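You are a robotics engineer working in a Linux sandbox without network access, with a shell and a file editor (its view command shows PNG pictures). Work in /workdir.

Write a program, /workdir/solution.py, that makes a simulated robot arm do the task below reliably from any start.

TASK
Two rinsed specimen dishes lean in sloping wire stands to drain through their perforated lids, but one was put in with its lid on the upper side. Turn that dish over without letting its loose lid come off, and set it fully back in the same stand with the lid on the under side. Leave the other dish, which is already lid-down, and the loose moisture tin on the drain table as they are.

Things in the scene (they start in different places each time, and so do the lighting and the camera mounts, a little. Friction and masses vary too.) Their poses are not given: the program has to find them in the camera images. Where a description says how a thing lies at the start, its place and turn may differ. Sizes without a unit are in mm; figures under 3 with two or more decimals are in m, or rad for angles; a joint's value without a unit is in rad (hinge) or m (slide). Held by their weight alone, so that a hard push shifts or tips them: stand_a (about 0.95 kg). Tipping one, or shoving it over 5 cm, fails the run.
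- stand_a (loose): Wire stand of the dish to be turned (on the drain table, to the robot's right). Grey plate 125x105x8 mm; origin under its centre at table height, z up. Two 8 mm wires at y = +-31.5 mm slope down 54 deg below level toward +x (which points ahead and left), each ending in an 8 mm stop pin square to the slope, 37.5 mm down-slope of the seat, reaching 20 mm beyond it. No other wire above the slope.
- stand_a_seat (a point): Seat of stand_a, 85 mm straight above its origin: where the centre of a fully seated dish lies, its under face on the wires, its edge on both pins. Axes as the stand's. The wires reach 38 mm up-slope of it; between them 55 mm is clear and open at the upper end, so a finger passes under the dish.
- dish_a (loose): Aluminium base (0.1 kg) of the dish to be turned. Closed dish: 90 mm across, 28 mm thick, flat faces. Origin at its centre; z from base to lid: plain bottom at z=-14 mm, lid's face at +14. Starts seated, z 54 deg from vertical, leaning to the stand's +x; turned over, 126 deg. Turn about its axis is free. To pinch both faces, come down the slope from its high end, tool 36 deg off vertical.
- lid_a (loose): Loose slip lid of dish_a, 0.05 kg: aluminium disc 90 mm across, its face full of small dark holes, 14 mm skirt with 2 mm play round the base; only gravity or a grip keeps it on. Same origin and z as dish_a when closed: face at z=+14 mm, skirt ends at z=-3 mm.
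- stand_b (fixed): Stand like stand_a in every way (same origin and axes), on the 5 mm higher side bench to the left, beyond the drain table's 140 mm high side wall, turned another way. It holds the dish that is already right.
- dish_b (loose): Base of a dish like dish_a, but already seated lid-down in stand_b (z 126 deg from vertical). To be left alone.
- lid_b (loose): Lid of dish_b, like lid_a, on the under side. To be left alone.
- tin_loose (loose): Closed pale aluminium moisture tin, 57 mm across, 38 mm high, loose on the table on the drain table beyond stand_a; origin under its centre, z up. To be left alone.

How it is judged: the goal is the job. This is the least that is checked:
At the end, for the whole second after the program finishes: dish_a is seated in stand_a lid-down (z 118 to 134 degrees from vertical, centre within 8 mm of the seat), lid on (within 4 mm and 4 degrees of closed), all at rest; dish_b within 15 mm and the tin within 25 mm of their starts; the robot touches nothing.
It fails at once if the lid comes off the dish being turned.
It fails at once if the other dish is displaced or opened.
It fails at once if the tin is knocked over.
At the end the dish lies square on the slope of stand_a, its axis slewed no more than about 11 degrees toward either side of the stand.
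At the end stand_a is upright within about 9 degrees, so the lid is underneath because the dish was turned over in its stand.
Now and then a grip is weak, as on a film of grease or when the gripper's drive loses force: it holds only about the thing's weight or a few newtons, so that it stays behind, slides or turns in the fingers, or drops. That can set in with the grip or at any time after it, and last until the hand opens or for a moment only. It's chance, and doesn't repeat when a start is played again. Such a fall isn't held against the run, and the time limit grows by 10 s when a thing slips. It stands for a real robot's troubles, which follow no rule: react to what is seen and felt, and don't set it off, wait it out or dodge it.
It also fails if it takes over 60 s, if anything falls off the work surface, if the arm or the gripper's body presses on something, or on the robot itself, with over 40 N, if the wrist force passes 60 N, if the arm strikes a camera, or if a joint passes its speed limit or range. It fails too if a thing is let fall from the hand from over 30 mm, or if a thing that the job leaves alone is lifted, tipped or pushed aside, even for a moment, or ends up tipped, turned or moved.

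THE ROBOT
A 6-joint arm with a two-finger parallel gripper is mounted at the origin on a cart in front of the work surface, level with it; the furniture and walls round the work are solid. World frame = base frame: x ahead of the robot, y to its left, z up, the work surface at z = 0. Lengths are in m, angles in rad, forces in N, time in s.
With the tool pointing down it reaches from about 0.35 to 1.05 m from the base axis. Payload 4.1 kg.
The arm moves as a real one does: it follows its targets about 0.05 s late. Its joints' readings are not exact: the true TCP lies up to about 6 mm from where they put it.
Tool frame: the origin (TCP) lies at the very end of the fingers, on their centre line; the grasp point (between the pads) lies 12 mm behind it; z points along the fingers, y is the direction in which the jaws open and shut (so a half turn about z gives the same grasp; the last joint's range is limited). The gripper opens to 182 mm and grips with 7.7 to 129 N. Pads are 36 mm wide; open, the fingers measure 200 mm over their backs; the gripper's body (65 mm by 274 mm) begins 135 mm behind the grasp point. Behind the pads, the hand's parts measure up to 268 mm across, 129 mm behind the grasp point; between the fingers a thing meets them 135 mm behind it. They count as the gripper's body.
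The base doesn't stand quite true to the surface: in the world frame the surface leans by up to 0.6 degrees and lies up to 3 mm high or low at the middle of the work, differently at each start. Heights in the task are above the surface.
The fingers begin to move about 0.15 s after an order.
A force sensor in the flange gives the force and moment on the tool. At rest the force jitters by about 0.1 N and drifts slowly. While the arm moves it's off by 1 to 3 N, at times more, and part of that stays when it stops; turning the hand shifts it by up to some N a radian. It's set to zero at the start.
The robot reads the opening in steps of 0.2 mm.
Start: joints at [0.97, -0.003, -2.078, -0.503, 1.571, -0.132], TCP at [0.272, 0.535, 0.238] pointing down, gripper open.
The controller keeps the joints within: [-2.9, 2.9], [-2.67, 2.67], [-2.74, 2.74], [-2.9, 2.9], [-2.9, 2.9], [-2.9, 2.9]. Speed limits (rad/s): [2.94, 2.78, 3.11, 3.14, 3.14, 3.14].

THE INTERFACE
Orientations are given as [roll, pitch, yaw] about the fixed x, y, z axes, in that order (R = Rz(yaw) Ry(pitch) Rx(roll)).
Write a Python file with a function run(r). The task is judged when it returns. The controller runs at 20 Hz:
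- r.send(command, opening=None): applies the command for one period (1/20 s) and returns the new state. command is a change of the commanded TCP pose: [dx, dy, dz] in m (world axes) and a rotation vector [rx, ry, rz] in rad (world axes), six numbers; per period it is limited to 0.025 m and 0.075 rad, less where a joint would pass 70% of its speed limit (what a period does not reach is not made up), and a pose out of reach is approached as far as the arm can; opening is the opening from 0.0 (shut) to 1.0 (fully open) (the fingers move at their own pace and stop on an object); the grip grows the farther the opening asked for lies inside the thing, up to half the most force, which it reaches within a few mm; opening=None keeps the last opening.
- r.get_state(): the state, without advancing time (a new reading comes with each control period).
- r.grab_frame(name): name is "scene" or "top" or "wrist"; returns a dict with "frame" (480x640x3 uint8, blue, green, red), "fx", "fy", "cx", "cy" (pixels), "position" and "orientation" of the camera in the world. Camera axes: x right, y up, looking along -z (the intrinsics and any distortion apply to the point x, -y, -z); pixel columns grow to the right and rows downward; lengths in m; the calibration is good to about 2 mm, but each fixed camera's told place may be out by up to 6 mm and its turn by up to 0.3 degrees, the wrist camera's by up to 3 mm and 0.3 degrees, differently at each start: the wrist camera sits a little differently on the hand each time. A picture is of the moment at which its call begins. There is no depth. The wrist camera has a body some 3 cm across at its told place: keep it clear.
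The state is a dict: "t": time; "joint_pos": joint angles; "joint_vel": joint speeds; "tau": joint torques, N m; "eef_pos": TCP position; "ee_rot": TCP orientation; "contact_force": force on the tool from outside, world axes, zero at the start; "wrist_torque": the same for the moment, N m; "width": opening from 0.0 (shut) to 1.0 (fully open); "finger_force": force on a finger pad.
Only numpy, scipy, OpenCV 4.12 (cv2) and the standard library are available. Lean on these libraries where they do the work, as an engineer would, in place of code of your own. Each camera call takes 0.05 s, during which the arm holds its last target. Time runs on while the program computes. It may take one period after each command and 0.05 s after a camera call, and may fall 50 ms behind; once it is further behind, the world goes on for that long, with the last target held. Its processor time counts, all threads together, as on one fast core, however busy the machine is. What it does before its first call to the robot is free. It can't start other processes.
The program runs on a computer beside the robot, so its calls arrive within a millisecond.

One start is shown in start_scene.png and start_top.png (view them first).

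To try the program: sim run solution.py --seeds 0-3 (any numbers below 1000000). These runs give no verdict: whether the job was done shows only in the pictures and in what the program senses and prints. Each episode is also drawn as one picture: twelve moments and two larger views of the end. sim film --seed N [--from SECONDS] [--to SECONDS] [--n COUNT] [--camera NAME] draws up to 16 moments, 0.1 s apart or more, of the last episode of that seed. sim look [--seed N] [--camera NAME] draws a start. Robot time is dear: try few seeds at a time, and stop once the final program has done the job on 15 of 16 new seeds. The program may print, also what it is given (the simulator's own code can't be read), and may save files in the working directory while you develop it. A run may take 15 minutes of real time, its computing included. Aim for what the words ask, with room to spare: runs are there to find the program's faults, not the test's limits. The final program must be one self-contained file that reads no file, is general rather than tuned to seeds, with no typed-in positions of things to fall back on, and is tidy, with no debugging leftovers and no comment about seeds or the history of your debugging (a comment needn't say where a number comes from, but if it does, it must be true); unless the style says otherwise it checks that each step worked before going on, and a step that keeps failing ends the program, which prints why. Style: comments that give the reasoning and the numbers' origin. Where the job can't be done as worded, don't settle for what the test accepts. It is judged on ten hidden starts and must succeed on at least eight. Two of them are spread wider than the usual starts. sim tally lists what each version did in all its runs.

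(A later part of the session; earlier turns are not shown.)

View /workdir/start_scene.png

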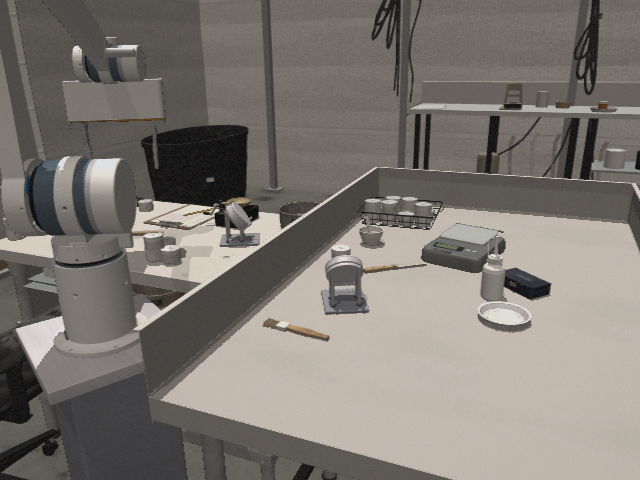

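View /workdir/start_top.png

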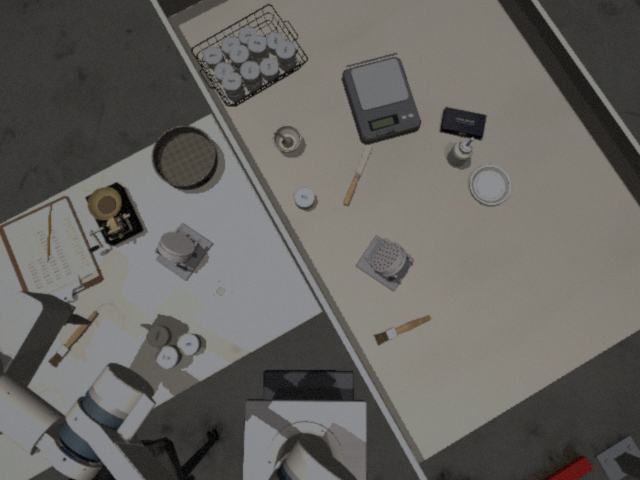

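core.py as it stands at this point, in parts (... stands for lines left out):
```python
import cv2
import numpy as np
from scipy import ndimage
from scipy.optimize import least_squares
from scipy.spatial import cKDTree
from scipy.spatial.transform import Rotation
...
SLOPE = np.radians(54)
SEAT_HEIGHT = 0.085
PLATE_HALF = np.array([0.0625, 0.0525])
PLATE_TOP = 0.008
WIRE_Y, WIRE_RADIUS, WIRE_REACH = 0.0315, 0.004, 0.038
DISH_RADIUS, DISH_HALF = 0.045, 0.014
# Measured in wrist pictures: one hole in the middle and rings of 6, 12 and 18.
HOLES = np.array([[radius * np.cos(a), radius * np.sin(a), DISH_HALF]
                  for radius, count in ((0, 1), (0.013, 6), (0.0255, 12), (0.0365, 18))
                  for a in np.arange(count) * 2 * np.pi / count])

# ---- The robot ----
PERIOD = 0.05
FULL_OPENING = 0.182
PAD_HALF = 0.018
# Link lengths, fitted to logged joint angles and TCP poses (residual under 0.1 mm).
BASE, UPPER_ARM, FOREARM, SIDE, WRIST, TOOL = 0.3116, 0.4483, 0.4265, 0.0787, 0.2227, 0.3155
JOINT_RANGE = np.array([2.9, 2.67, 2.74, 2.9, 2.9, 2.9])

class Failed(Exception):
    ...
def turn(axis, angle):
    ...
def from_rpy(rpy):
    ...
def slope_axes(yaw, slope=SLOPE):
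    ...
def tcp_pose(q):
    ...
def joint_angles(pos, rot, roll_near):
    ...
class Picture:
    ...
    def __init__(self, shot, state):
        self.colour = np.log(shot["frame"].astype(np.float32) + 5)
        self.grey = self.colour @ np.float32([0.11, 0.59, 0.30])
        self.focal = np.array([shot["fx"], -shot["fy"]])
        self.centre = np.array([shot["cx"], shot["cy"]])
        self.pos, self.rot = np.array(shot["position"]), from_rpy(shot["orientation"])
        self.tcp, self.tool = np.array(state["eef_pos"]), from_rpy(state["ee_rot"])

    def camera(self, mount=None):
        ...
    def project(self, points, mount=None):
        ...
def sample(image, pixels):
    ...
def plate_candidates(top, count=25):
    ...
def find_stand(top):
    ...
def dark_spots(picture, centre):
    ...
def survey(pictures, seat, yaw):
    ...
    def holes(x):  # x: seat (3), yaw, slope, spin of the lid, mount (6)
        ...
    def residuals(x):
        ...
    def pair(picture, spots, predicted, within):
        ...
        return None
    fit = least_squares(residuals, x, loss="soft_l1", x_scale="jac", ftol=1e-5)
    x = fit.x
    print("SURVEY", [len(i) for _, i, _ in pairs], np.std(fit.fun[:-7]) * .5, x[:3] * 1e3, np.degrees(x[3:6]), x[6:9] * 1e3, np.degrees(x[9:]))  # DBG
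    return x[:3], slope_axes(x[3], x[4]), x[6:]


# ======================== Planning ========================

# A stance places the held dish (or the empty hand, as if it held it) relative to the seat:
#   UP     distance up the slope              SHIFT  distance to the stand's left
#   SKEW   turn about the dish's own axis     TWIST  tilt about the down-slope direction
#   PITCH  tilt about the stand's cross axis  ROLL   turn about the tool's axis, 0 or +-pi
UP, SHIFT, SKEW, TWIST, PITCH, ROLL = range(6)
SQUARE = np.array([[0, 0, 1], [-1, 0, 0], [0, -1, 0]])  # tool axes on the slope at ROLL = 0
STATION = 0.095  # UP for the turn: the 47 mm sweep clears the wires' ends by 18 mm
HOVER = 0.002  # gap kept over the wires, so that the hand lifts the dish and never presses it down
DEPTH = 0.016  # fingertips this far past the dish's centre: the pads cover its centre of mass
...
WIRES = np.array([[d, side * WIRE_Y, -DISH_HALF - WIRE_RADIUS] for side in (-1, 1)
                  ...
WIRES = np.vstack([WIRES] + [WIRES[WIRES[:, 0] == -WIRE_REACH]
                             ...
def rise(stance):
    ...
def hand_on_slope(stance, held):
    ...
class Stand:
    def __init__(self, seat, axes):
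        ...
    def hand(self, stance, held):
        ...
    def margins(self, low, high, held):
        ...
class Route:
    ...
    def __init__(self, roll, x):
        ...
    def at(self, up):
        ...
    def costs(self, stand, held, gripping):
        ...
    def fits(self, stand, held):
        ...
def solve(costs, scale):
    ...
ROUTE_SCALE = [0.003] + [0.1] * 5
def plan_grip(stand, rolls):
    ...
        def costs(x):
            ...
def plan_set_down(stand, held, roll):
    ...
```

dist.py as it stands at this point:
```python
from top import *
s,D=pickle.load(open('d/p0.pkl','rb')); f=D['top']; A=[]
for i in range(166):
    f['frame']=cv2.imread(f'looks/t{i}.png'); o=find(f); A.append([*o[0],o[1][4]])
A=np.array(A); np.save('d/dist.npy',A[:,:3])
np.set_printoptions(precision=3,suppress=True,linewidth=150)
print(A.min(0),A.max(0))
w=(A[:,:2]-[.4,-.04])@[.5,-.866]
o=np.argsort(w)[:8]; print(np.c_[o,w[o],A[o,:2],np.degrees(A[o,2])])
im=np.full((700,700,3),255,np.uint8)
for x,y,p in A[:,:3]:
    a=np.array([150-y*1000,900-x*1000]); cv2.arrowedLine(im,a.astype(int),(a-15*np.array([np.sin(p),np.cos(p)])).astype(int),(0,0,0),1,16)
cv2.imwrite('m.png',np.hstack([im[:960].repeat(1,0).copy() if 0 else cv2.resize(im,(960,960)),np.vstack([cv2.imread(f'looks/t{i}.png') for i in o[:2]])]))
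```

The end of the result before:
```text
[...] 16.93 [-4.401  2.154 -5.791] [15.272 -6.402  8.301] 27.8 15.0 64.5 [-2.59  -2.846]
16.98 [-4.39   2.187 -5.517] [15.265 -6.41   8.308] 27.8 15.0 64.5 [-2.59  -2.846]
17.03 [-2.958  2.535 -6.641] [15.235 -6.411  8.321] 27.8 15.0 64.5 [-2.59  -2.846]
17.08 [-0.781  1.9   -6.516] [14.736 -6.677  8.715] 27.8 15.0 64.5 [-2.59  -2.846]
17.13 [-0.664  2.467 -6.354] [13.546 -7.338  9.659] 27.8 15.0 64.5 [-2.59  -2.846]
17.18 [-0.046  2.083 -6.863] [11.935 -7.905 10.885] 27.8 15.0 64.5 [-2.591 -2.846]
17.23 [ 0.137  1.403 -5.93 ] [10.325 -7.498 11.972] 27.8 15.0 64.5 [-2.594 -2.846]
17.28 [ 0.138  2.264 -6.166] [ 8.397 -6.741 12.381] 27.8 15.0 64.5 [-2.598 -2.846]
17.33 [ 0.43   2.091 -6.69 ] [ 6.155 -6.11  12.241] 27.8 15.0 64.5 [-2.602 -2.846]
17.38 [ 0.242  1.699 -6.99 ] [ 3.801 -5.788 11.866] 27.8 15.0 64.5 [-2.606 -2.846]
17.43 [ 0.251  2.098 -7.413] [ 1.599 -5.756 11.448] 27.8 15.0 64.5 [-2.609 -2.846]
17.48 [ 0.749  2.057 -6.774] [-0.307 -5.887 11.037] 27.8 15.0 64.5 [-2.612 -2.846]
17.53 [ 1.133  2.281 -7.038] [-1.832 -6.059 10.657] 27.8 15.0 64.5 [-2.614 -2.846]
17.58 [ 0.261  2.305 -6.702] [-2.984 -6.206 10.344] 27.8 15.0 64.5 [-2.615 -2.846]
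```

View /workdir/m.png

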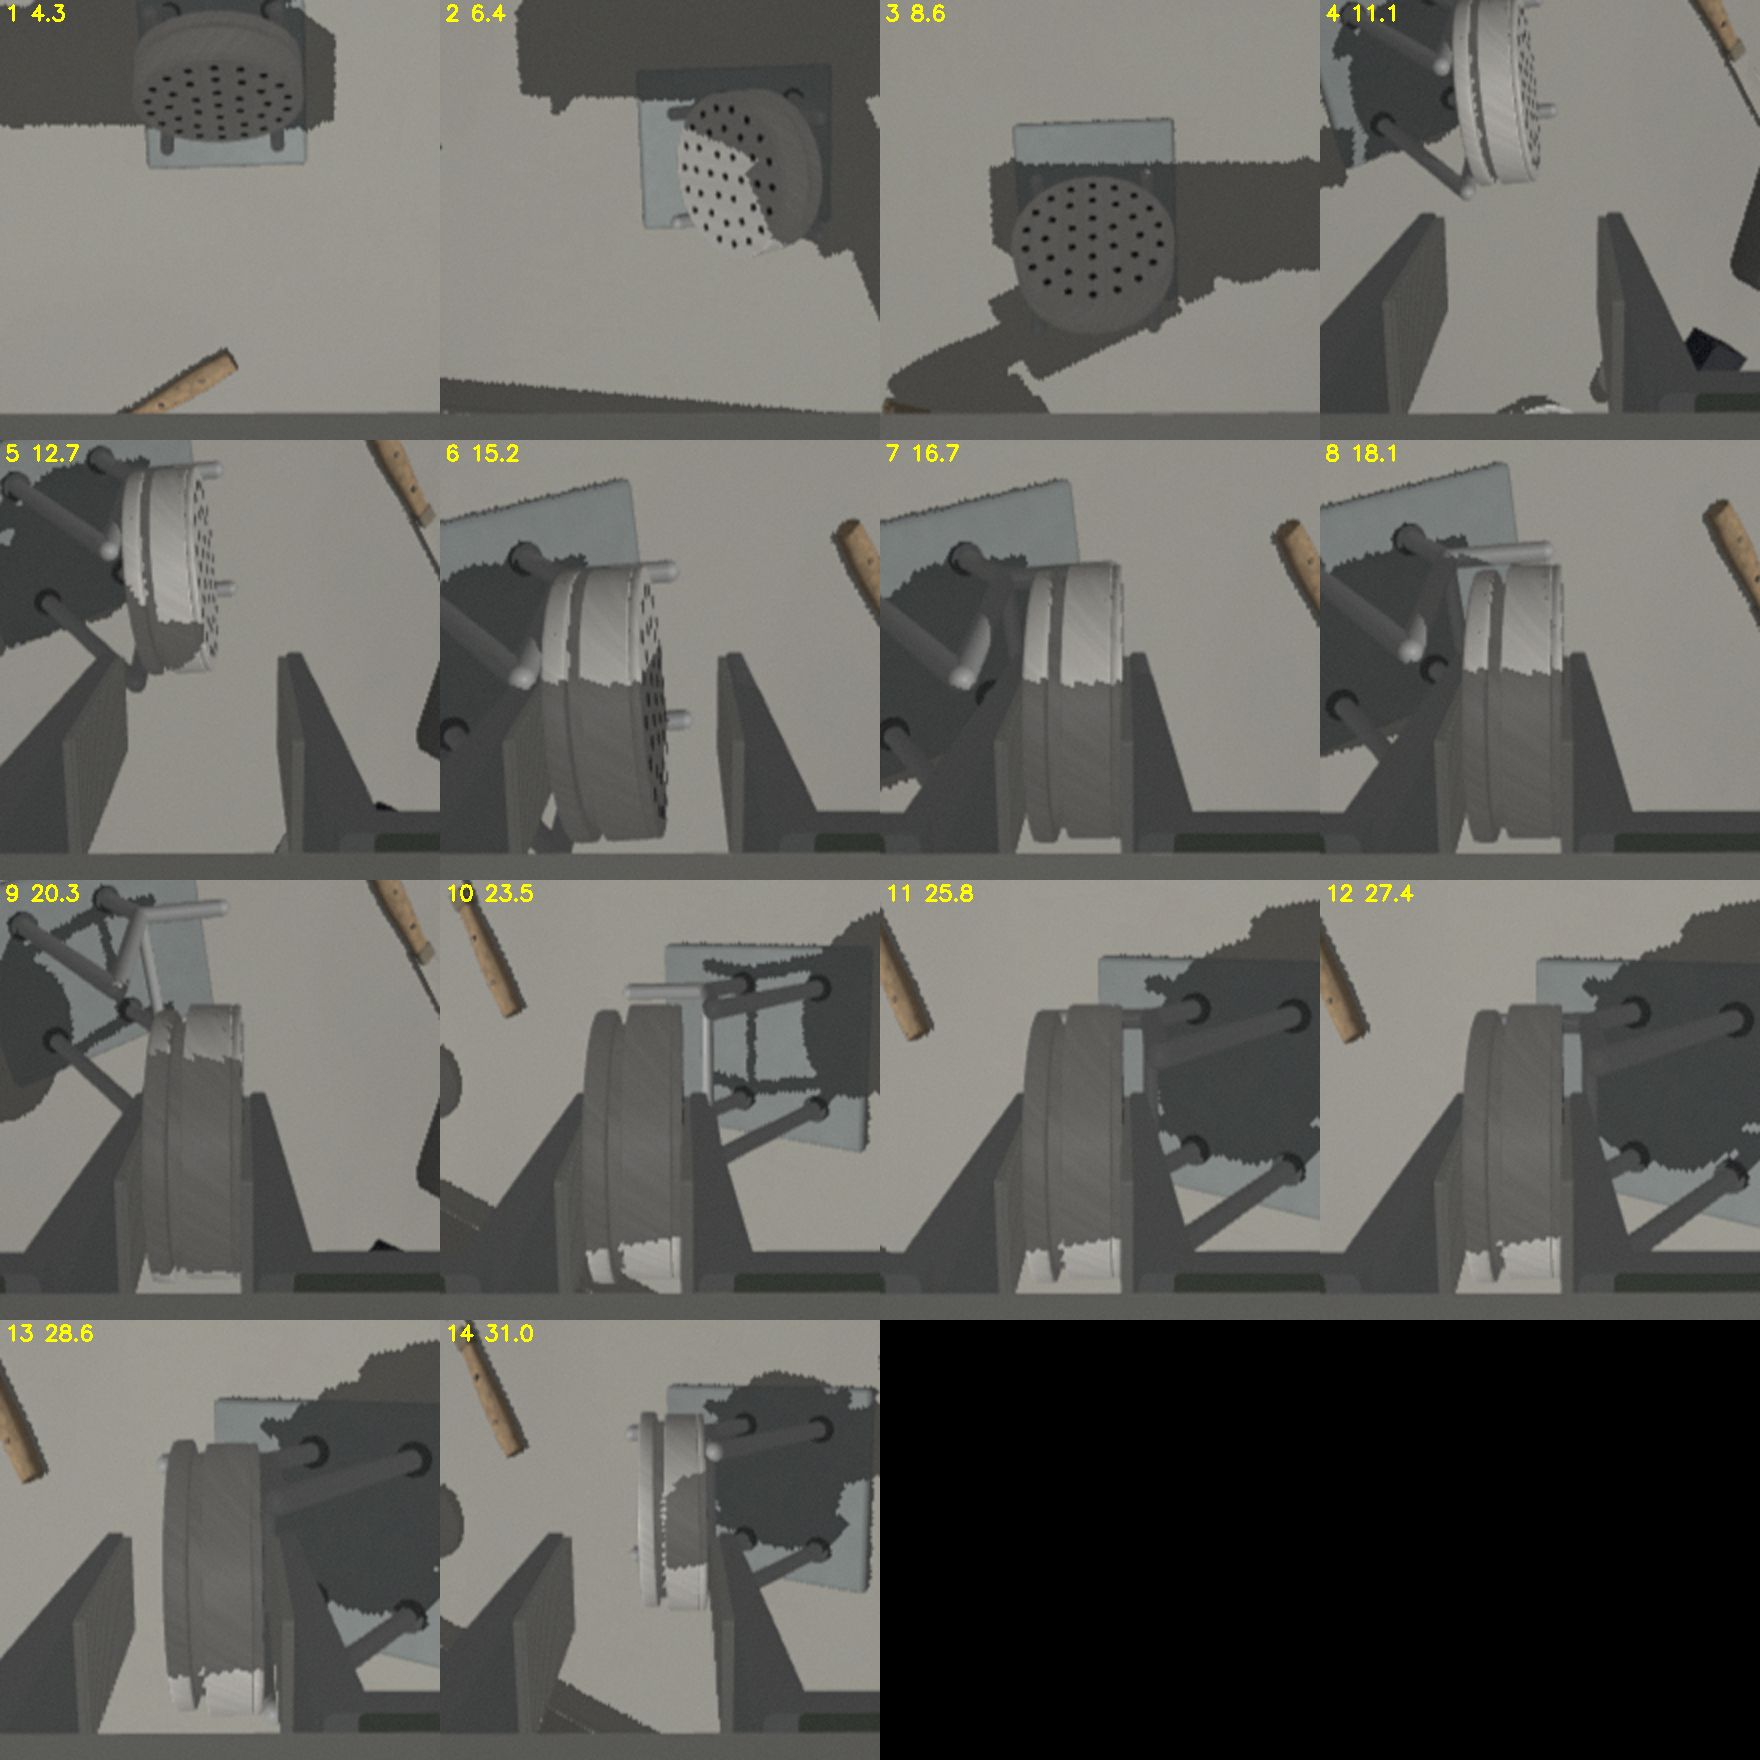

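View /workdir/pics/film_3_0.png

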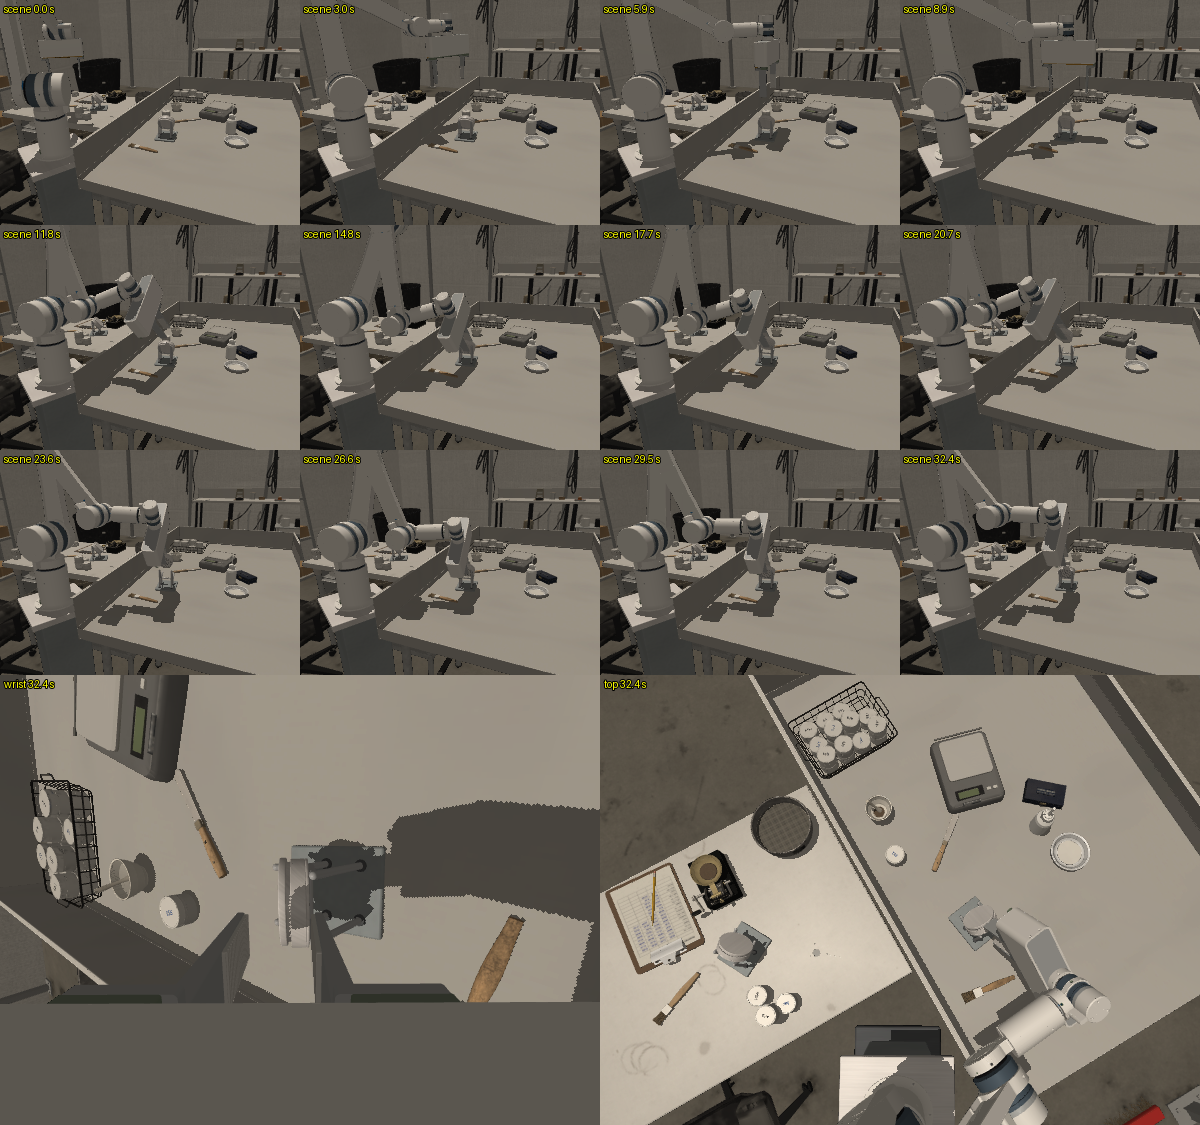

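```bash
cd /workdir; python3 - <<'E'
from core import *
import pickle
np.set_printoptions(precision=3,suppress=True,linewidth=170)
L,F,N=pickle.load(open('d/run509567.pkl','rb'))
f=np.array([s['contact_force'] for c,o,s in L]); t=np.array([s['t'] for c,o,s in L])
dv=np.linalg.norm(f-ndimage.median_filter(f,(15,1)),axis=1)
for i in np.argsort(-dv)[:6]: print(t[i],dv[i])
for c,o,s in L:
    if 9.5<s['t']<11.2 or 12.8<s['t']<14.4: print(round(s['t'],2),s['contact_force']@N[0]['axes'],(s['eef_pos']-N[0]['seat'])@N[0]['axes']*1e3,s['joint_pos'],s['finger_force'])
print(np.abs(np.array([c for c,o,s in L])).max(0))
E
sim film --seed 0 --from 13 --to 15.4 --n 4 --camera top
```

```text
13.7833 31.035430086504174
13.7333 15.080843381752855
13.8333 4.553198294331018
3.0917 3.2728640644652156
1.6417 3.237159984192041
2.8917 3.188693968214256
9.53 [ 0.983 -1.563  1.682] [-79.668 -18.858  92.064] [-0.594 -0.012 -2.232 -0.733  1.704 -1.504] 0.0
9.58 [ 0.221 -1.491  1.715] [-78.471 -20.772  85.389] [-0.615 -0.009 -2.256 -0.773  1.727 -1.577] 0.0
9.63 [-0.205 -2.37   1.918] [-77.646 -22.421  78.832] [-0.637 -0.006 -2.281 -0.812  1.751 -1.65 ] 0.0
9.68 [-0.519 -1.13   1.395] [-77.245 -23.873  72.66 ] [-0.658 -0.004 -2.305 -0.852  1.774 -1.723] 0.0
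9.73 [-0.332 -0.039  0.224] [-77.301 -25.151  66.888] [-0.679 -0.001 -2.329 -0.892  1.798 -1.796] 0.0
9.78 [-0.629  0.598  0.29 ] [-77.767 -26.21   61.466] [-0.7    0.001 -2.353 -0.932  1.821 -1.869] 0.0
9.83 [-0.951  0.947  0.432] [-78.59  -26.989  56.279] [-0.722  0.004 -2.377 -0.971  1.845 -1.942] 0.0
9.88 [-1.201  0.753 -1.247] [-79.751 -27.458  51.314] [-0.743  0.006 -2.401 -1.011  1.868 -2.016] 0.0
9.93 [-0.322  2.499 -1.633] [-81.24  -27.621  46.601] [-0.764  0.009 -2.425 -1.051  1.892 -2.089] 0.0
9.98 [-0.526  3.321 -2.079] [-83.051 -27.478  42.116] [-0.785  0.011 -2.448 -1.09   1.915 -2.162] 0.0
10.03 [ 1.321  2.749 -0.881] [-85.21  -27.051  37.911] [-0.806  0.014 -2.472 -1.13   1.939 -2.235] 0.0
10.08 [-0.473  1.863 -1.148] [-87.686 -26.327  33.976] [-0.826  0.016 -2.496 -1.17   1.962 -2.308] 0.0
10.13 [ 1.311  1.532 -2.837] [-90.484 -25.317  30.345] [-0.847  0.019 -2.52  -1.209  1.986 -2.381] 0.0
10.18 [-0.512  3.002 -2.399] [-93.574 -24.005  26.988] [-0.868  0.021 -2.544 -1.249  2.009 -2.454] 0.0
10.23 [-1.634  4.099 -3.6  ] [-96.937 -22.396  23.917] [-0.889  0.023 -2.568 -1.288  2.033 -2.527] 0.0
10.28 [-1.41   1.95  -4.769] [-100.359  -20.429   21.05 ] [-0.91   0.025 -2.591 -1.326  2.055 -2.596] 0.0
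10.33 [-0.015  1.316 -4.699] [-103.71   -18.276   18.491] [-0.929  0.028 -2.613 -1.361  2.076 -2.661] 0.0
10.38 [-0.531  2.26  -5.365] [-106.881  -16.141   16.356] [-0.946  0.029 -2.633 -1.393  2.095 -2.719] 0.0
10.43 [-0.565  2.085 -4.515] [-109.816  -14.192   14.726] [-0.961  0.031 -2.65  -1.42   2.111 -2.769] 0.0
10.48 [-0.881  1.471 -4.716] [-112.485  -12.498   13.586] [-0.974  0.032 -2.664 -1.443  2.125 -2.812] 0.0
10.53 [-1.137  1.426 -4.898] [-114.801  -11.055   12.746] [-0.984  0.033 -2.676 -1.463  2.136 -2.847] 0.0
10.58 [-1.367  1.864 -5.378] [-116.687   -9.863   12.155] [-0.992  0.034 -2.685 -1.478  2.145 -2.876] 0.0
10.63 [-1.082  0.665 -6.948] [-118.296   -9.195   11.934] [-0.998  0.036 -2.692 -1.492  2.151 -2.894] 0.0
10.68 [-1.6    1.785 -4.228] [-119.314   -9.287   12.92 ] [-0.998  0.04  -2.697 -1.51   2.153 -2.894] 0.0
10.73 [-0.781  1.769 -5.298] [-119.28    -9.514   12.984] [-0.998  0.045 -2.699 -1.522  2.153 -2.894] 0.0
10.78 [-1.14   1.544 -6.019] [-118.548   -9.548   12.444] [-0.998  0.05  -2.699 -1.527  2.153 -2.894] 0.0
10.83 [-0.657  1.541 -5.839] [-117.898   -9.408   11.987] [-0.998  0.052 -2.699 -1.527  2.153 -2.894] 0.0
10.88 [-1.01   1.887 -5.161] [-117.698   -9.364   11.844] [-0.998  0.052 -2.699 -1.527  2.153 -2.894] 0.0
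10.93 [-0.641  1.508 -5.424] [-117.758   -9.42    11.883] [-0.998  0.052 -2.699 -1.528  2.153 -2.894] 0.0
10.98 [-0.651  1.67  -5.102] [-117.814   -9.46    11.935] [-0.998  0.052 -2.699 -1.528  2.153 -2.894] 0.0
11.03 [-0.876  1.719 -5.349] [-117.803   -9.475   11.918] [-0.998  0.052 -2.699 -1.528  2.153 -2.894] 0.0
11.08 [-0.538  1.54  -5.588] [-117.729   -9.461   11.868] [-0.998  0.053 -2.699 -1.528  2.153 -2.894] 0.0
11.13 [-0.737  1.394 -5.613] [-117.653   -9.451   11.815] [-0.998  0.053 -2.699 -1.528  2.153 -2.894] 0.0
12.83 [-1.058  1.851 -5.101] [-80.258  -7.409  11.994] [-0.945  0.24  -2.703 -1.747  2.137 -2.845] 0.0
12.88 [-0.986  1.901 -5.051] [-80.256  -7.406  11.973] [-0.945  0.24  -2.703 -1.747  2.137 -2.845] 0.0
12.93 [-0.941  2.136 -5.266] [-80.249  -7.404  11.966] [-0.945  0.24  -2.703 -1.747  2.137 -2.845] 0.0
12.98 [-1.534  1.748 -5.031] [-80.104  -7.358  11.865] [-0.945  0.24  -2.703 -1.747  2.137 -2.845] 0.0
13.03 [-1.812  1.286 -4.991] [-79.454  -7.112  11.8  ] [-0.944  0.242 -2.703 -1.748  2.137 -2.845] 0.0
13.08 [-1.373  1.355 -4.329] [-78.078  -6.52   11.673] [-0.943  0.245 -2.703 -1.749  2.137 -2.845] 0.0
13.13 [-1.691  2.015 -5.385] [-76.132  -5.826  11.368] [-0.941  0.25  -2.703 -1.75   2.136 -2.844] 0.0
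13.18 [-1.197  2.381 -5.233] [-74.221  -5.797  11.249] [-0.939  0.256 -2.701 -1.752  2.136 -2.844] 0.0
13.23 [-0.899  1.912 -5.561] [-72.309  -6.211  11.263] [-0.936  0.262 -2.698 -1.753  2.136 -2.844] 0.0
13.28 [-1.095  1.739 -6.063] [-70.209  -6.724  11.296] [-0.934  0.269 -2.695 -1.755  2.137 -2.844] 0.0
13.33 [-1.358  1.898 -5.492] [-67.818  -7.126  11.277] [-0.931  0.277 -2.692 -1.757  2.137 -2.844] 0.0
13.38 [-0.839  1.679 -5.52 ] [-65.102  -7.373  11.191] [-0.928  0.285 -2.688 -1.759  2.137 -2.844] 0.0
13.43 [-2.122  2.62  -5.211] [-62.074  -7.495  11.065] [-0.925  0.294 -2.685 -1.762  2.137 -2.844] 0.0
13.48 [-1.649  2.931 -5.705] [-58.757  -7.553  10.888] [-0.921  0.303 -2.681 -1.764  2.137 -2.844] 0.0
13.53 [-0.456  2.997 -5.493] [-55.177  -7.581  10.684] [-0.917  0.314 -2.677 -1.766  2.137 -2.844] 0.0
13.58 [-1.388  1.767 -5.457] [-51.354  -7.554  10.437] [-0.913  0.324 -2.673 -1.768  2.137 -2.844] 0.0
13.63 [-1.174  2.225 -6.226] [-47.423  -7.528  10.183] [-0.909  0.335 -2.669 -1.77   2.137 -2.844] 0.0
13.68 [-1.107  1.63  -4.856] [-43.481  -7.482   9.899] [-0.905  0.346 -2.664 -1.772  2.136 -2.844] 0.0
13.73 [-16.485   5.77   -4.594] [-39.776  -7.605   9.711] [-0.901  0.357 -2.66  -1.774  2.136 -2.844] 7.810880094766617
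13.78 [-31.255   6.81    3.001] [-37.51   -8.961  10.639] [-0.897  0.366 -2.655 -1.78   2.137 -2.844] 16.444689042818936
13.83 [ 0.907  5.064 -8.259] [-34.393  -9.746  10.703] [-0.893  0.376 -2.65  -1.783  2.136 -2.844] 0.12076980447197322
13.88 [-1.808  1.617 -6.776] [-30.207  -9.329  10.259] [-0.889  0.386 -2.645 -1.783  2.137 -2.844] 0.00838621651610083
13.93 [-2.717  1.916 -5.655] [-25.712  -8.526   9.607] [-0.885  0.397 -2.642 -1.783  2.137 -2.844] 0.0
13.98 [-3.107  2.401 -5.117] [-21.357  -7.912   8.988] [-0.881  0.407 -2.637 -1.783  2.136 -2.844] 0.0
14.03 [-2.061  2.838 -5.621] [-17.248  -7.588   8.519] [-0.877  0.417 -2.633 -1.783  2.136 -2.844] 0.0
14.08 [-2.716  2.479 -4.715] [-13.33   -7.48    8.172] [-0.873  0.427 -2.628 -1.783  2.136 -2.844] 0.0
14.13 [-1.639  2.178 -5.925] [-9.578 -7.455  8.049] [-0.869  0.436 -2.623 -1.783  2.137 -2.844] 0.0
14.18 [-1.991  2.419 -5.242] [-5.986 -7.336  8.429] [-0.865  0.445 -2.618 -1.783  2.139 -2.844] 0.0
14.23 [-1.788  2.242 -5.903] [-2.705 -7.284  8.57 ] [-0.862  0.453 -2.614 -1.783  2.14  -2.844] 0.0
14.28 [-1.621  1.818 -5.554] [ 0.237 -7.263  8.651] [-0.859  0.46  -2.61  -1.783  2.141 -2.844] 0.0
14.33 [-1.993  1.985 -5.282] [ 2.863 -7.251  8.743] [-0.856  0.467 -2.607 -1.783  2.142 -2.844] 0.0
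14.38 [-1.989  1.284 -5.882] [ 5.196 -7.234  8.812] [-0.854  0.472 -2.603 -1.783  2.143 -2.844] 0.0
[0.013 0.017 0.009 0.047 0.034 0.07 ]
picture: /workdir/pics/part_0_0.png
```

```bash
cd /workdir; cat > rim.py <<'E'
from core import *
RIM_LEVELS = (-0.014, -0.008, -0.003, 0.011, 0.014)
def outline(centre, axes, eye):
    local=(eye-centre)@axes
    towards=np.arctan2(local[1],local[0]); graze=np.arccos(DISH_RADIUS/np.hypot(local[0],local[1]))
    def ring(a,z): return np.stack(np.broadcast_arrays(DISH_RADIUS*np.cos(a),DISH_RADIUS*np.sin(a),z),-1)
    a=towards+graze*np.arcsin(np.linspace(-.97,.97,36)).reshape(6,6)/(np.pi/2)
    st=[ring(a,z) for z in RIM_LEVELS]
    z=np.linspace([-.013,-.002,.006],[-.009,.005,.013],6).T
    st+=[ring(towards+s*graze,z) for s in (-1,1)]
    st=np.concatenate(st)
    return st@axes.T, np.r_[np.ones(len(st)-6),np.full(6,2.)]
def fit_rim(pic,mount,centre,axes,offsets,hide=None):
    g=cv2.GaussianBlur(pic.grey,(0,0),.7)
    gx,gy=cv2.Sobel(g,-1,1,0)/8,cv2.Sobel(g,-1,0,1)/8
    m=cv2.dilate(np.hypot(gx,gy),np.ones((3,3),np.uint8))+.012
    G=np.dstack([gx/m,gy/m])
    st,w=outline(centre,axes,pic.camera(mount)[0])
    px=pic.project(centre+st,mount); t=px[:,-1]-px[:,0]; nrm=t[:,::-1]*[1,-1]/np.linalg.norm(t,axis=1,keepdims=True)
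    px=pic.project((centre+offsets)[:,None]+st.reshape(-1,3),mount)
    v=cv2.remap(G,px.astype(np.float32),None,cv2.INTER_LINEAR).reshape(len(offsets),len(st),6,2)
    e=np.abs((v.mean(2)*nrm).sum(-1))
    return (e**2)@w/w.sum(),px
def grid(*ax): return np.stack(np.meshgrid(*ax,indexing='ij'),-1).reshape(-1,3)
if __name__=='__main__':
    import pickle,sys,time
    np.set_printoptions(precision=3,suppress=True,linewidth=170)
    L,F,N=pickle.load(open('d/run509567.pkl','rb')); n=N[0]; ims=[]
    for i in range(4,15):
        p=Picture(F[i][2],F[i][1]); t=time.process_time()
        if 7<=i<=12:
            c=p.tcp+p.tool@n['held']; ax=p.tool[:,[2,0,1]]; o=grid(np.arange(-25,40,1.),np.arange(-25,25,1.),[0])/1e3
        else:
            c=n['seat']; ax=n['axes']; o=grid(np.arange(-10,11,1.),np.arange(-8,8,1.),np.arange(-5,5,.5))/1e3
        s,px=fit_rim(p,n['mount'],c,ax*([1,1,1] if i<13 else [1,-1,-1]),o@ax.T); k=s.argmax()
        far=np.linalg.norm(o-o[k],axis=1)>.005
        s2,_=fit_rim(p,n['mount'],c,ax*([1,1,1] if i>=13 else [1,-1,-1]),o@ax.T)
        print(i,o[k]*1e3,s[k].round(3),'2nd',s[far].max().round(3),(o[far][s[far].argmax()]-o[k])*1e3,'flipped',s2.max().round(3),time.process_time()-t)
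        im=cv2.resize(F[i][2]['frame'][140:360,220:380],None,fx=3,fy=3,interpolation=cv2.INTER_CUBIC); im=cv2.convertScaleAbs(im,alpha=1.5)
        for u in (px[k]-[220,140]+.5)*3-.5: cv2.circle(im,np.round(u).astype(int),1,(0,0,255),-1)
        ims.append(im)
    ims.append(0*im); cv2.imwrite('m.png',np.vstack([np.hstack(ims[i:i+4]) for i in (0,4,8)]))
    # ring radii
    import core
    pics=[Picture(F[i][2],F[i][1]) for i in (1,2,3)]
    for p in pics:
        sp=dark_spots(p,n['seat']); pos,rot=p.camera(n['mount']); ray=np.c_[(sp-p.centre)/p.focal,-np.ones(len(sp))]@rot.T
        c=n['seat']+.014*n['axes'][:,2]; q=pos+ray*(((c-pos)@n['axes'][:,2])/(ray@n['axes'][:,2]))[:,None]-c
        r=np.linalg.norm(q,axis=1)*1e3; print([np.median(r[abs(r-k)<2]) for k in (13,25.5,36.5)])
E
python3 rim.py
```

View /workdir/m.png

```text
4 [ 3.  0. -3.] 0.36 2nd 0.344 [ 6. -4. -1.] flipped 0.346 0.7559285839999998
5 [ 9. -4. -4.] 0.329 2nd 0.312 [-9.   6.   2.5] flipped 0.301 0.587886379
6 [10. -5. -1.] 0.338 2nd 0.336 [-4.  3.  1.] flipped 0.234 0.5197015890000003
7 [ 9. -4.  0.] 0.295 2nd 0.289 [-5. -2.  0.] flipped 0.252 0.24756299999999998
8 [ 9. -4.  0.] 0.283 2nd 0.278 [-5. -2.  0.] flipped 0.243 0.2888061700000004
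9 [10. -2.  0.] 0.284 2nd 0.251 [-6. -4.  0.] flipped 0.208 0.2390871929999996
10 [ 7. -4.  0.] 0.27 2nd 0.239 [5. 1. 0.] flipped 0.212 0.21373953400000012
11 [ 9. -2.  0.] 0.246 2nd 0.245 [ 0. -7.  0.] flipped 0.224 0.2941532580000006
12 [ 9. -2.  0.] 0.245 2nd 0.239 [ 0. -7.  0.] flipped 0.225 0.2827615339999996
13 [-8. -1. -2.] 0.302 2nd 0.297 [18.   3.   2.5] flipped 0.269 0.7077886969999998
14 [5. 1. 0.] 0.317 2nd 0.298 [5. 1. 0.] flipped 0.206 0.5272569759999994
[np.float64(12.840208828270018), np.float64(25.62562388560161), np.float64(36.42650083947166)]
[np.float64(12.812134079846837), np.float64(25.675968283672535), np.float64(36.464149126600525)]
[np.float64(12.830285776608918), np.float64(25.618766561211913), np.float64(36.46110478356805)]
```

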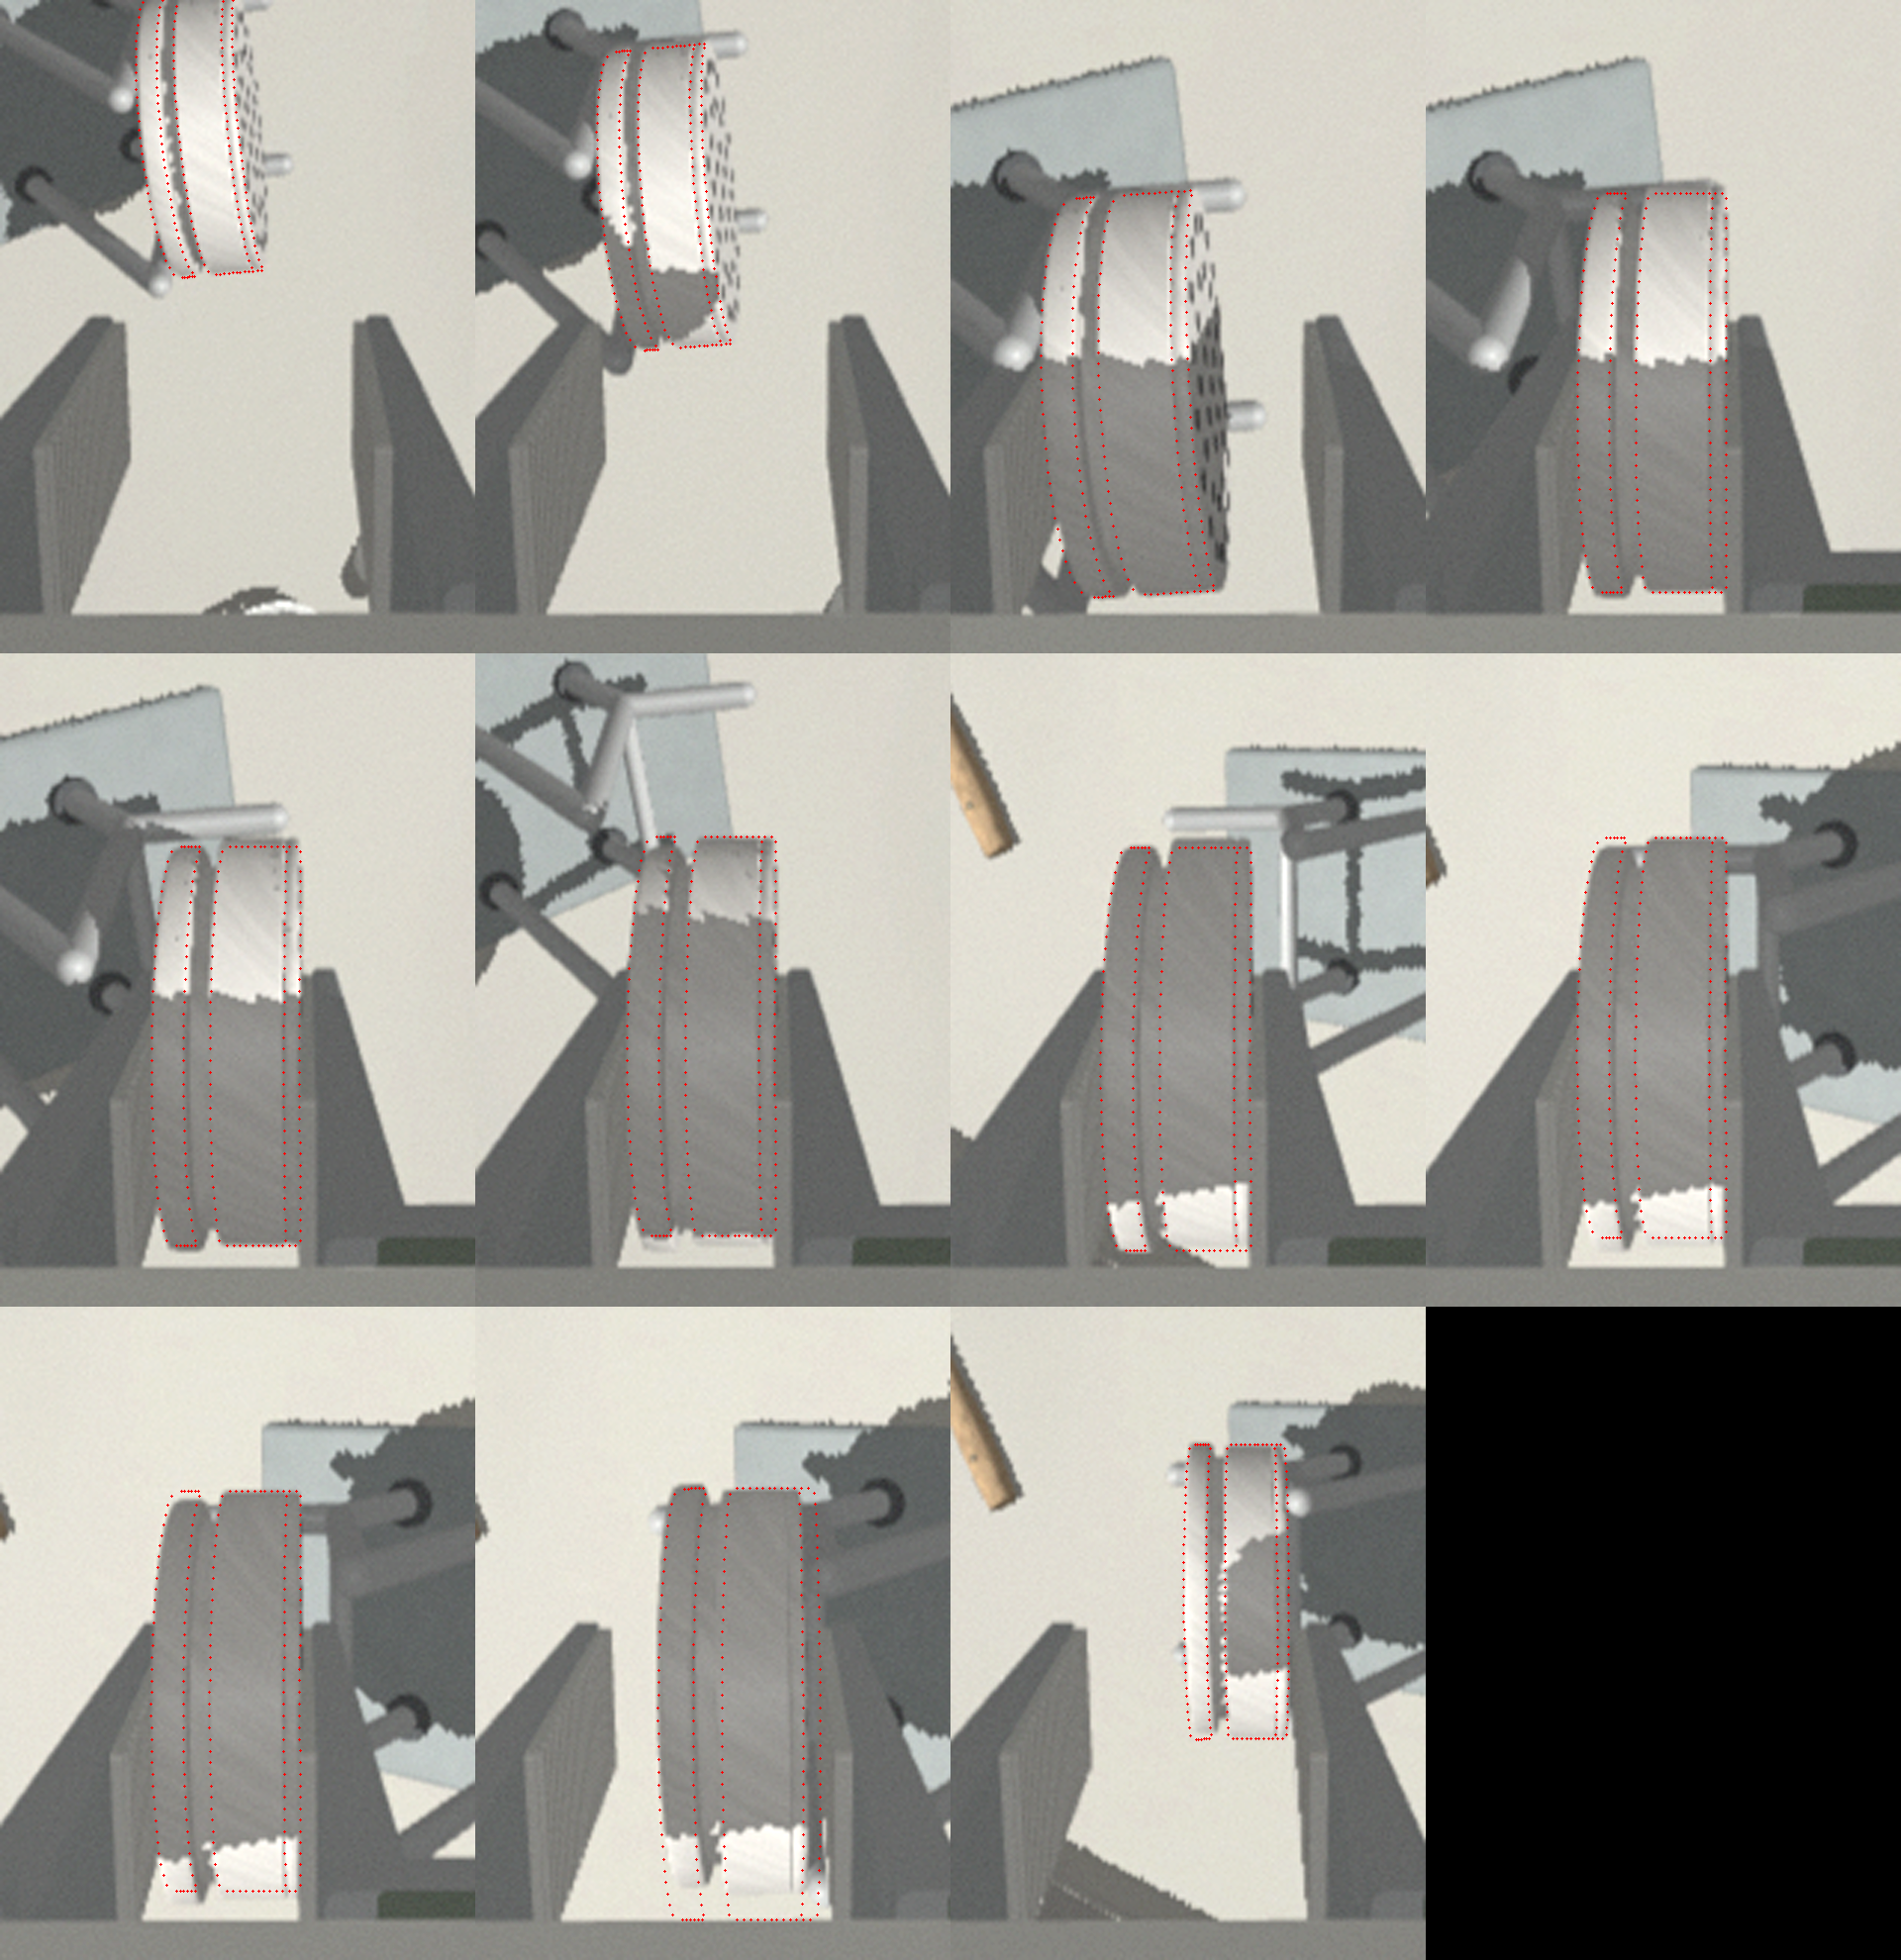

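```bash
cd /workdir; python3 - <<'E'
s=open('core.py').read()
s=s.replace("(0.0255, 12), (0.0365, 18)","(0.026, 12), (0.037, 18)")
rim='''

def grid(*ranges):
    """Every combination of three (from, to, step) ranges in mm, as rows in m."""
    axes = [np.arange(low, high + step / 2, step) for low, high, step in ranges]
    return np.stack(np.meshgrid(*axes), axis=-1).reshape(-1, 3) / 1000


def match_rim(picture, mount, centres, normal):
    """For each possible centre of a dish seen edge-on, how well its outline lies on edges (0 to 1).

    normal points from base to lid. The outline is cut into short strokes; averaging the gradient
    along a stroke lifts the faint edges in the hand's shadow out of the noise.
    """
    eye = picture.camera(mount)[0] - centres.mean(axis=0)
    across = np.cross(normal, eye)
    axes = np.array([np.cross(across, normal), across, normal])
    axes /= np.linalg.norm(axes, axis=1, keepdims=True)
    graze = np.arccos(DISH_RADIUS / (eye @ axes[0]))

    def rim(angle, level):
        return np.stack(np.broadcast_arrays(DISH_RADIUS * np.cos(angle), DISH_RADIUS * np.sin(angle),
                                            level), axis=-1) @ axes

    arcs = graze * np.arcsin(np.linspace(-0.97, 0.97, 30)).reshape(6, 5) / (np.pi / 2)
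    ends = np.linspace([-0.013, -0.002, 0.006], [-0.009, 0.005, 0.013], 5).T  # flange, skirt
    strokes = np.concatenate([rim(arcs, level) for level in RIM_LEVELS]
                             + [rim(side * graze, ends) for side in (-1, 1)])
    weights = np.r_[np.ones(len(strokes) - 6), np.full(6, 3)]  # only the ends fix it lengthwise

    smooth = cv2.GaussianBlur(picture.grey, (0, 0), 0.7)
    gx, gy = cv2.Sobel(smooth, -1, 1, 0) / 8, cv2.Sobel(smooth, -1, 0, 1) / 8
    ridge = cv2.dilate(np.hypot(gx, gy), np.ones((3, 3), np.uint8)) + 0.008  # about twice the noise
    pixels = picture.project(centres[:, None] + strokes.reshape(-1, 3), mount).astype(np.float32)
    gradient = cv2.remap(np.dstack([gx / ridge, gy / ridge]), pixels, None, cv2.INTER_LINEAR)
    gradient = gradient.reshape(len(centres), len(strokes), -1, 2).mean(axis=2)
    course = np.diff(picture.project(centres.mean(axis=0) + strokes[:, [0, -1]], mount), axis=1)[:, 0]
    course /= np.linalg.norm(course, axis=1, keepdims=True)
    crossing = gradient[..., 0] * course[:, 1] - gradient[..., 1] * course[:, 0]
    return crossing ** 2 @ weights / weights.sum()


# ======================== Planning'''
s=s.replace("\n\n# ======================== Planning",rim)
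s=s.replace("\n# ---- The robot","""# Heights of the circles seen on the dish's side: bottom, top of the base's flange (measured), end
# of the skirt, seam under the lid's plate (measured), lid's face.
RIM_LEVELS = (-0.014, -0.008, -0.003, 0.011, 0.014)

# ---- The robot""")
s=s.replace('''        self.colour = np.log(shot["frame"].astype(np.float32) + 5)
        self.grey = self.colour @ np.float32([0.11, 0.59, 0.30])
''','''        self.grey = np.log(cv2.cvtColor(shot["frame"].astype(np.float32), cv2.COLOR_BGR2GRAY) + 5)
''')
open('core.py','w').write(s)
E
cat > t2.py <<'E'
from core import *
import pickle,time
np.set_printoptions(precision=3,suppress=True,linewidth=170)
L,F,N=pickle.load(open('d/run509567.pkl','rb')); held=N[0]['held']
seat,axes,mount=survey([Picture(F[i][2],F[i][1]) for i in (1,2,3)],np.array([.523,-.225,.085]),np.radians(35))
for i in range(4,15):
    p=Picture(F[i][2],F[i][1]); t=time.process_time()
    if 7<=i<=12: o=grid((-25,25,1),(0,0,1),(-20,40,1)); C=p.tcp+(held+o)@p.tool.T; nn=p.tool[:,1]
    else: o=grid((-12,8,2),(-8,8,1),(-5,5,.5)); C=seat+o@axes.T; nn=axes[:,2]*(1 if i<13 else -1)
    s=match_rim(p,mount,C,nn); k=s.argmax(); far=np.linalg.norm(o-o[k],axis=1)>.006; t=time.process_time()-t
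    print(i,o[k]*1e3,s[k].round(3),'2nd',s[far].max().round(3),(o[far][s[far].argmax()]-o[k])*1e3,'flipped',match_rim(p,mount,C,-nn).max().round(3),round(t,2))
# free swings over the whole spread
A=np.load('d/dist.npy'); q0=L[0][2]['joint_pos']; O=[]
for x,y,psi in A[::2]:
    st=Stand(np.array([x,y,.085]),slope_axes(psi)); g,h=plan_grip(st,(np.pi,-np.pi))
    hov=st.seat+[0,0,.16]+turn(2,psi)@[.04,0,0]; o=[]
    for roll in (np.pi/2,-np.pi/2):
        q=joint_angles(hov,slope_axes(psi,np.pi/2)@SQUARE@turn(2,roll),roll); q2=joint_angles(*st.hand(g.high,h),g.high[ROLL])
        o.append([min(tcp_pose(q0+s*(q-q0))[0][2] for s in np.linspace(0,1,20)),abs(q[5]),max((tcp_pose(q+s*(q2-q))[0]-st.seat)@st.axes[:,0] for s in np.linspace(0,1,20))])
    O+=o
print(np.min(O,0),np.max(O,0))
E
python3 t2.py
```

```text
SURVEY [37, 37, 37] 0.07228277214784176 [ 516.215 -227.967   84.672] [36.621 54.043 60.65 ] [ 1.431 -1.103 -0.012] [-0.09   0.085  0.016]
4 [0. 1. 1.] 0.399 2nd 0.389 [ 8.  -5.  -1.5] flipped 0.285 0.28
5 [ 4. -2.  0.] 0.363 2nd 0.35 [-8.   5.   2.5] flipped 0.252 0.14
6 [ 6. -4.  3.] 0.397 2nd 0.343 [-6.  4.  2.] flipped 0.279 0.15
7 [-4.  0. 11.] 0.359 2nd 0.35 [-1.  0. -7.] flipped 0.342 0.12
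8 [-9.  0. 11.] 0.359 2nd 0.35 [ 6.  0. -1.] flipped 0.309 0.13
9 [-1.  0. 10.] 0.355 2nd 0.321 [  2.   0. -16.] flipped 0.286 0.13
10 [-1.  0.  9.] 0.301 2nd 0.292 [  2.   0. -15.] flipped 0.292 0.13
11 [ 1.  0. -6.] 0.34 2nd 0.309 [-10.   0.  17.] flipped 0.31 0.13
12 [ 1.  0. -6.] 0.339 2nd 0.301 [-10.   0.  17.] flipped 0.304 0.13
13 [-12.  -2.   4.] 0.365 2nd 0.353 [20.  3.  0.] flipped 0.329 0.15
14 [2.  0.  3.5] 0.358 2nd 0.33 [6. 1. 0.] flipped 0.29 0.15
[ 0.238  0.706 -0.085] [ 0.238  2.436 -0.053]
```

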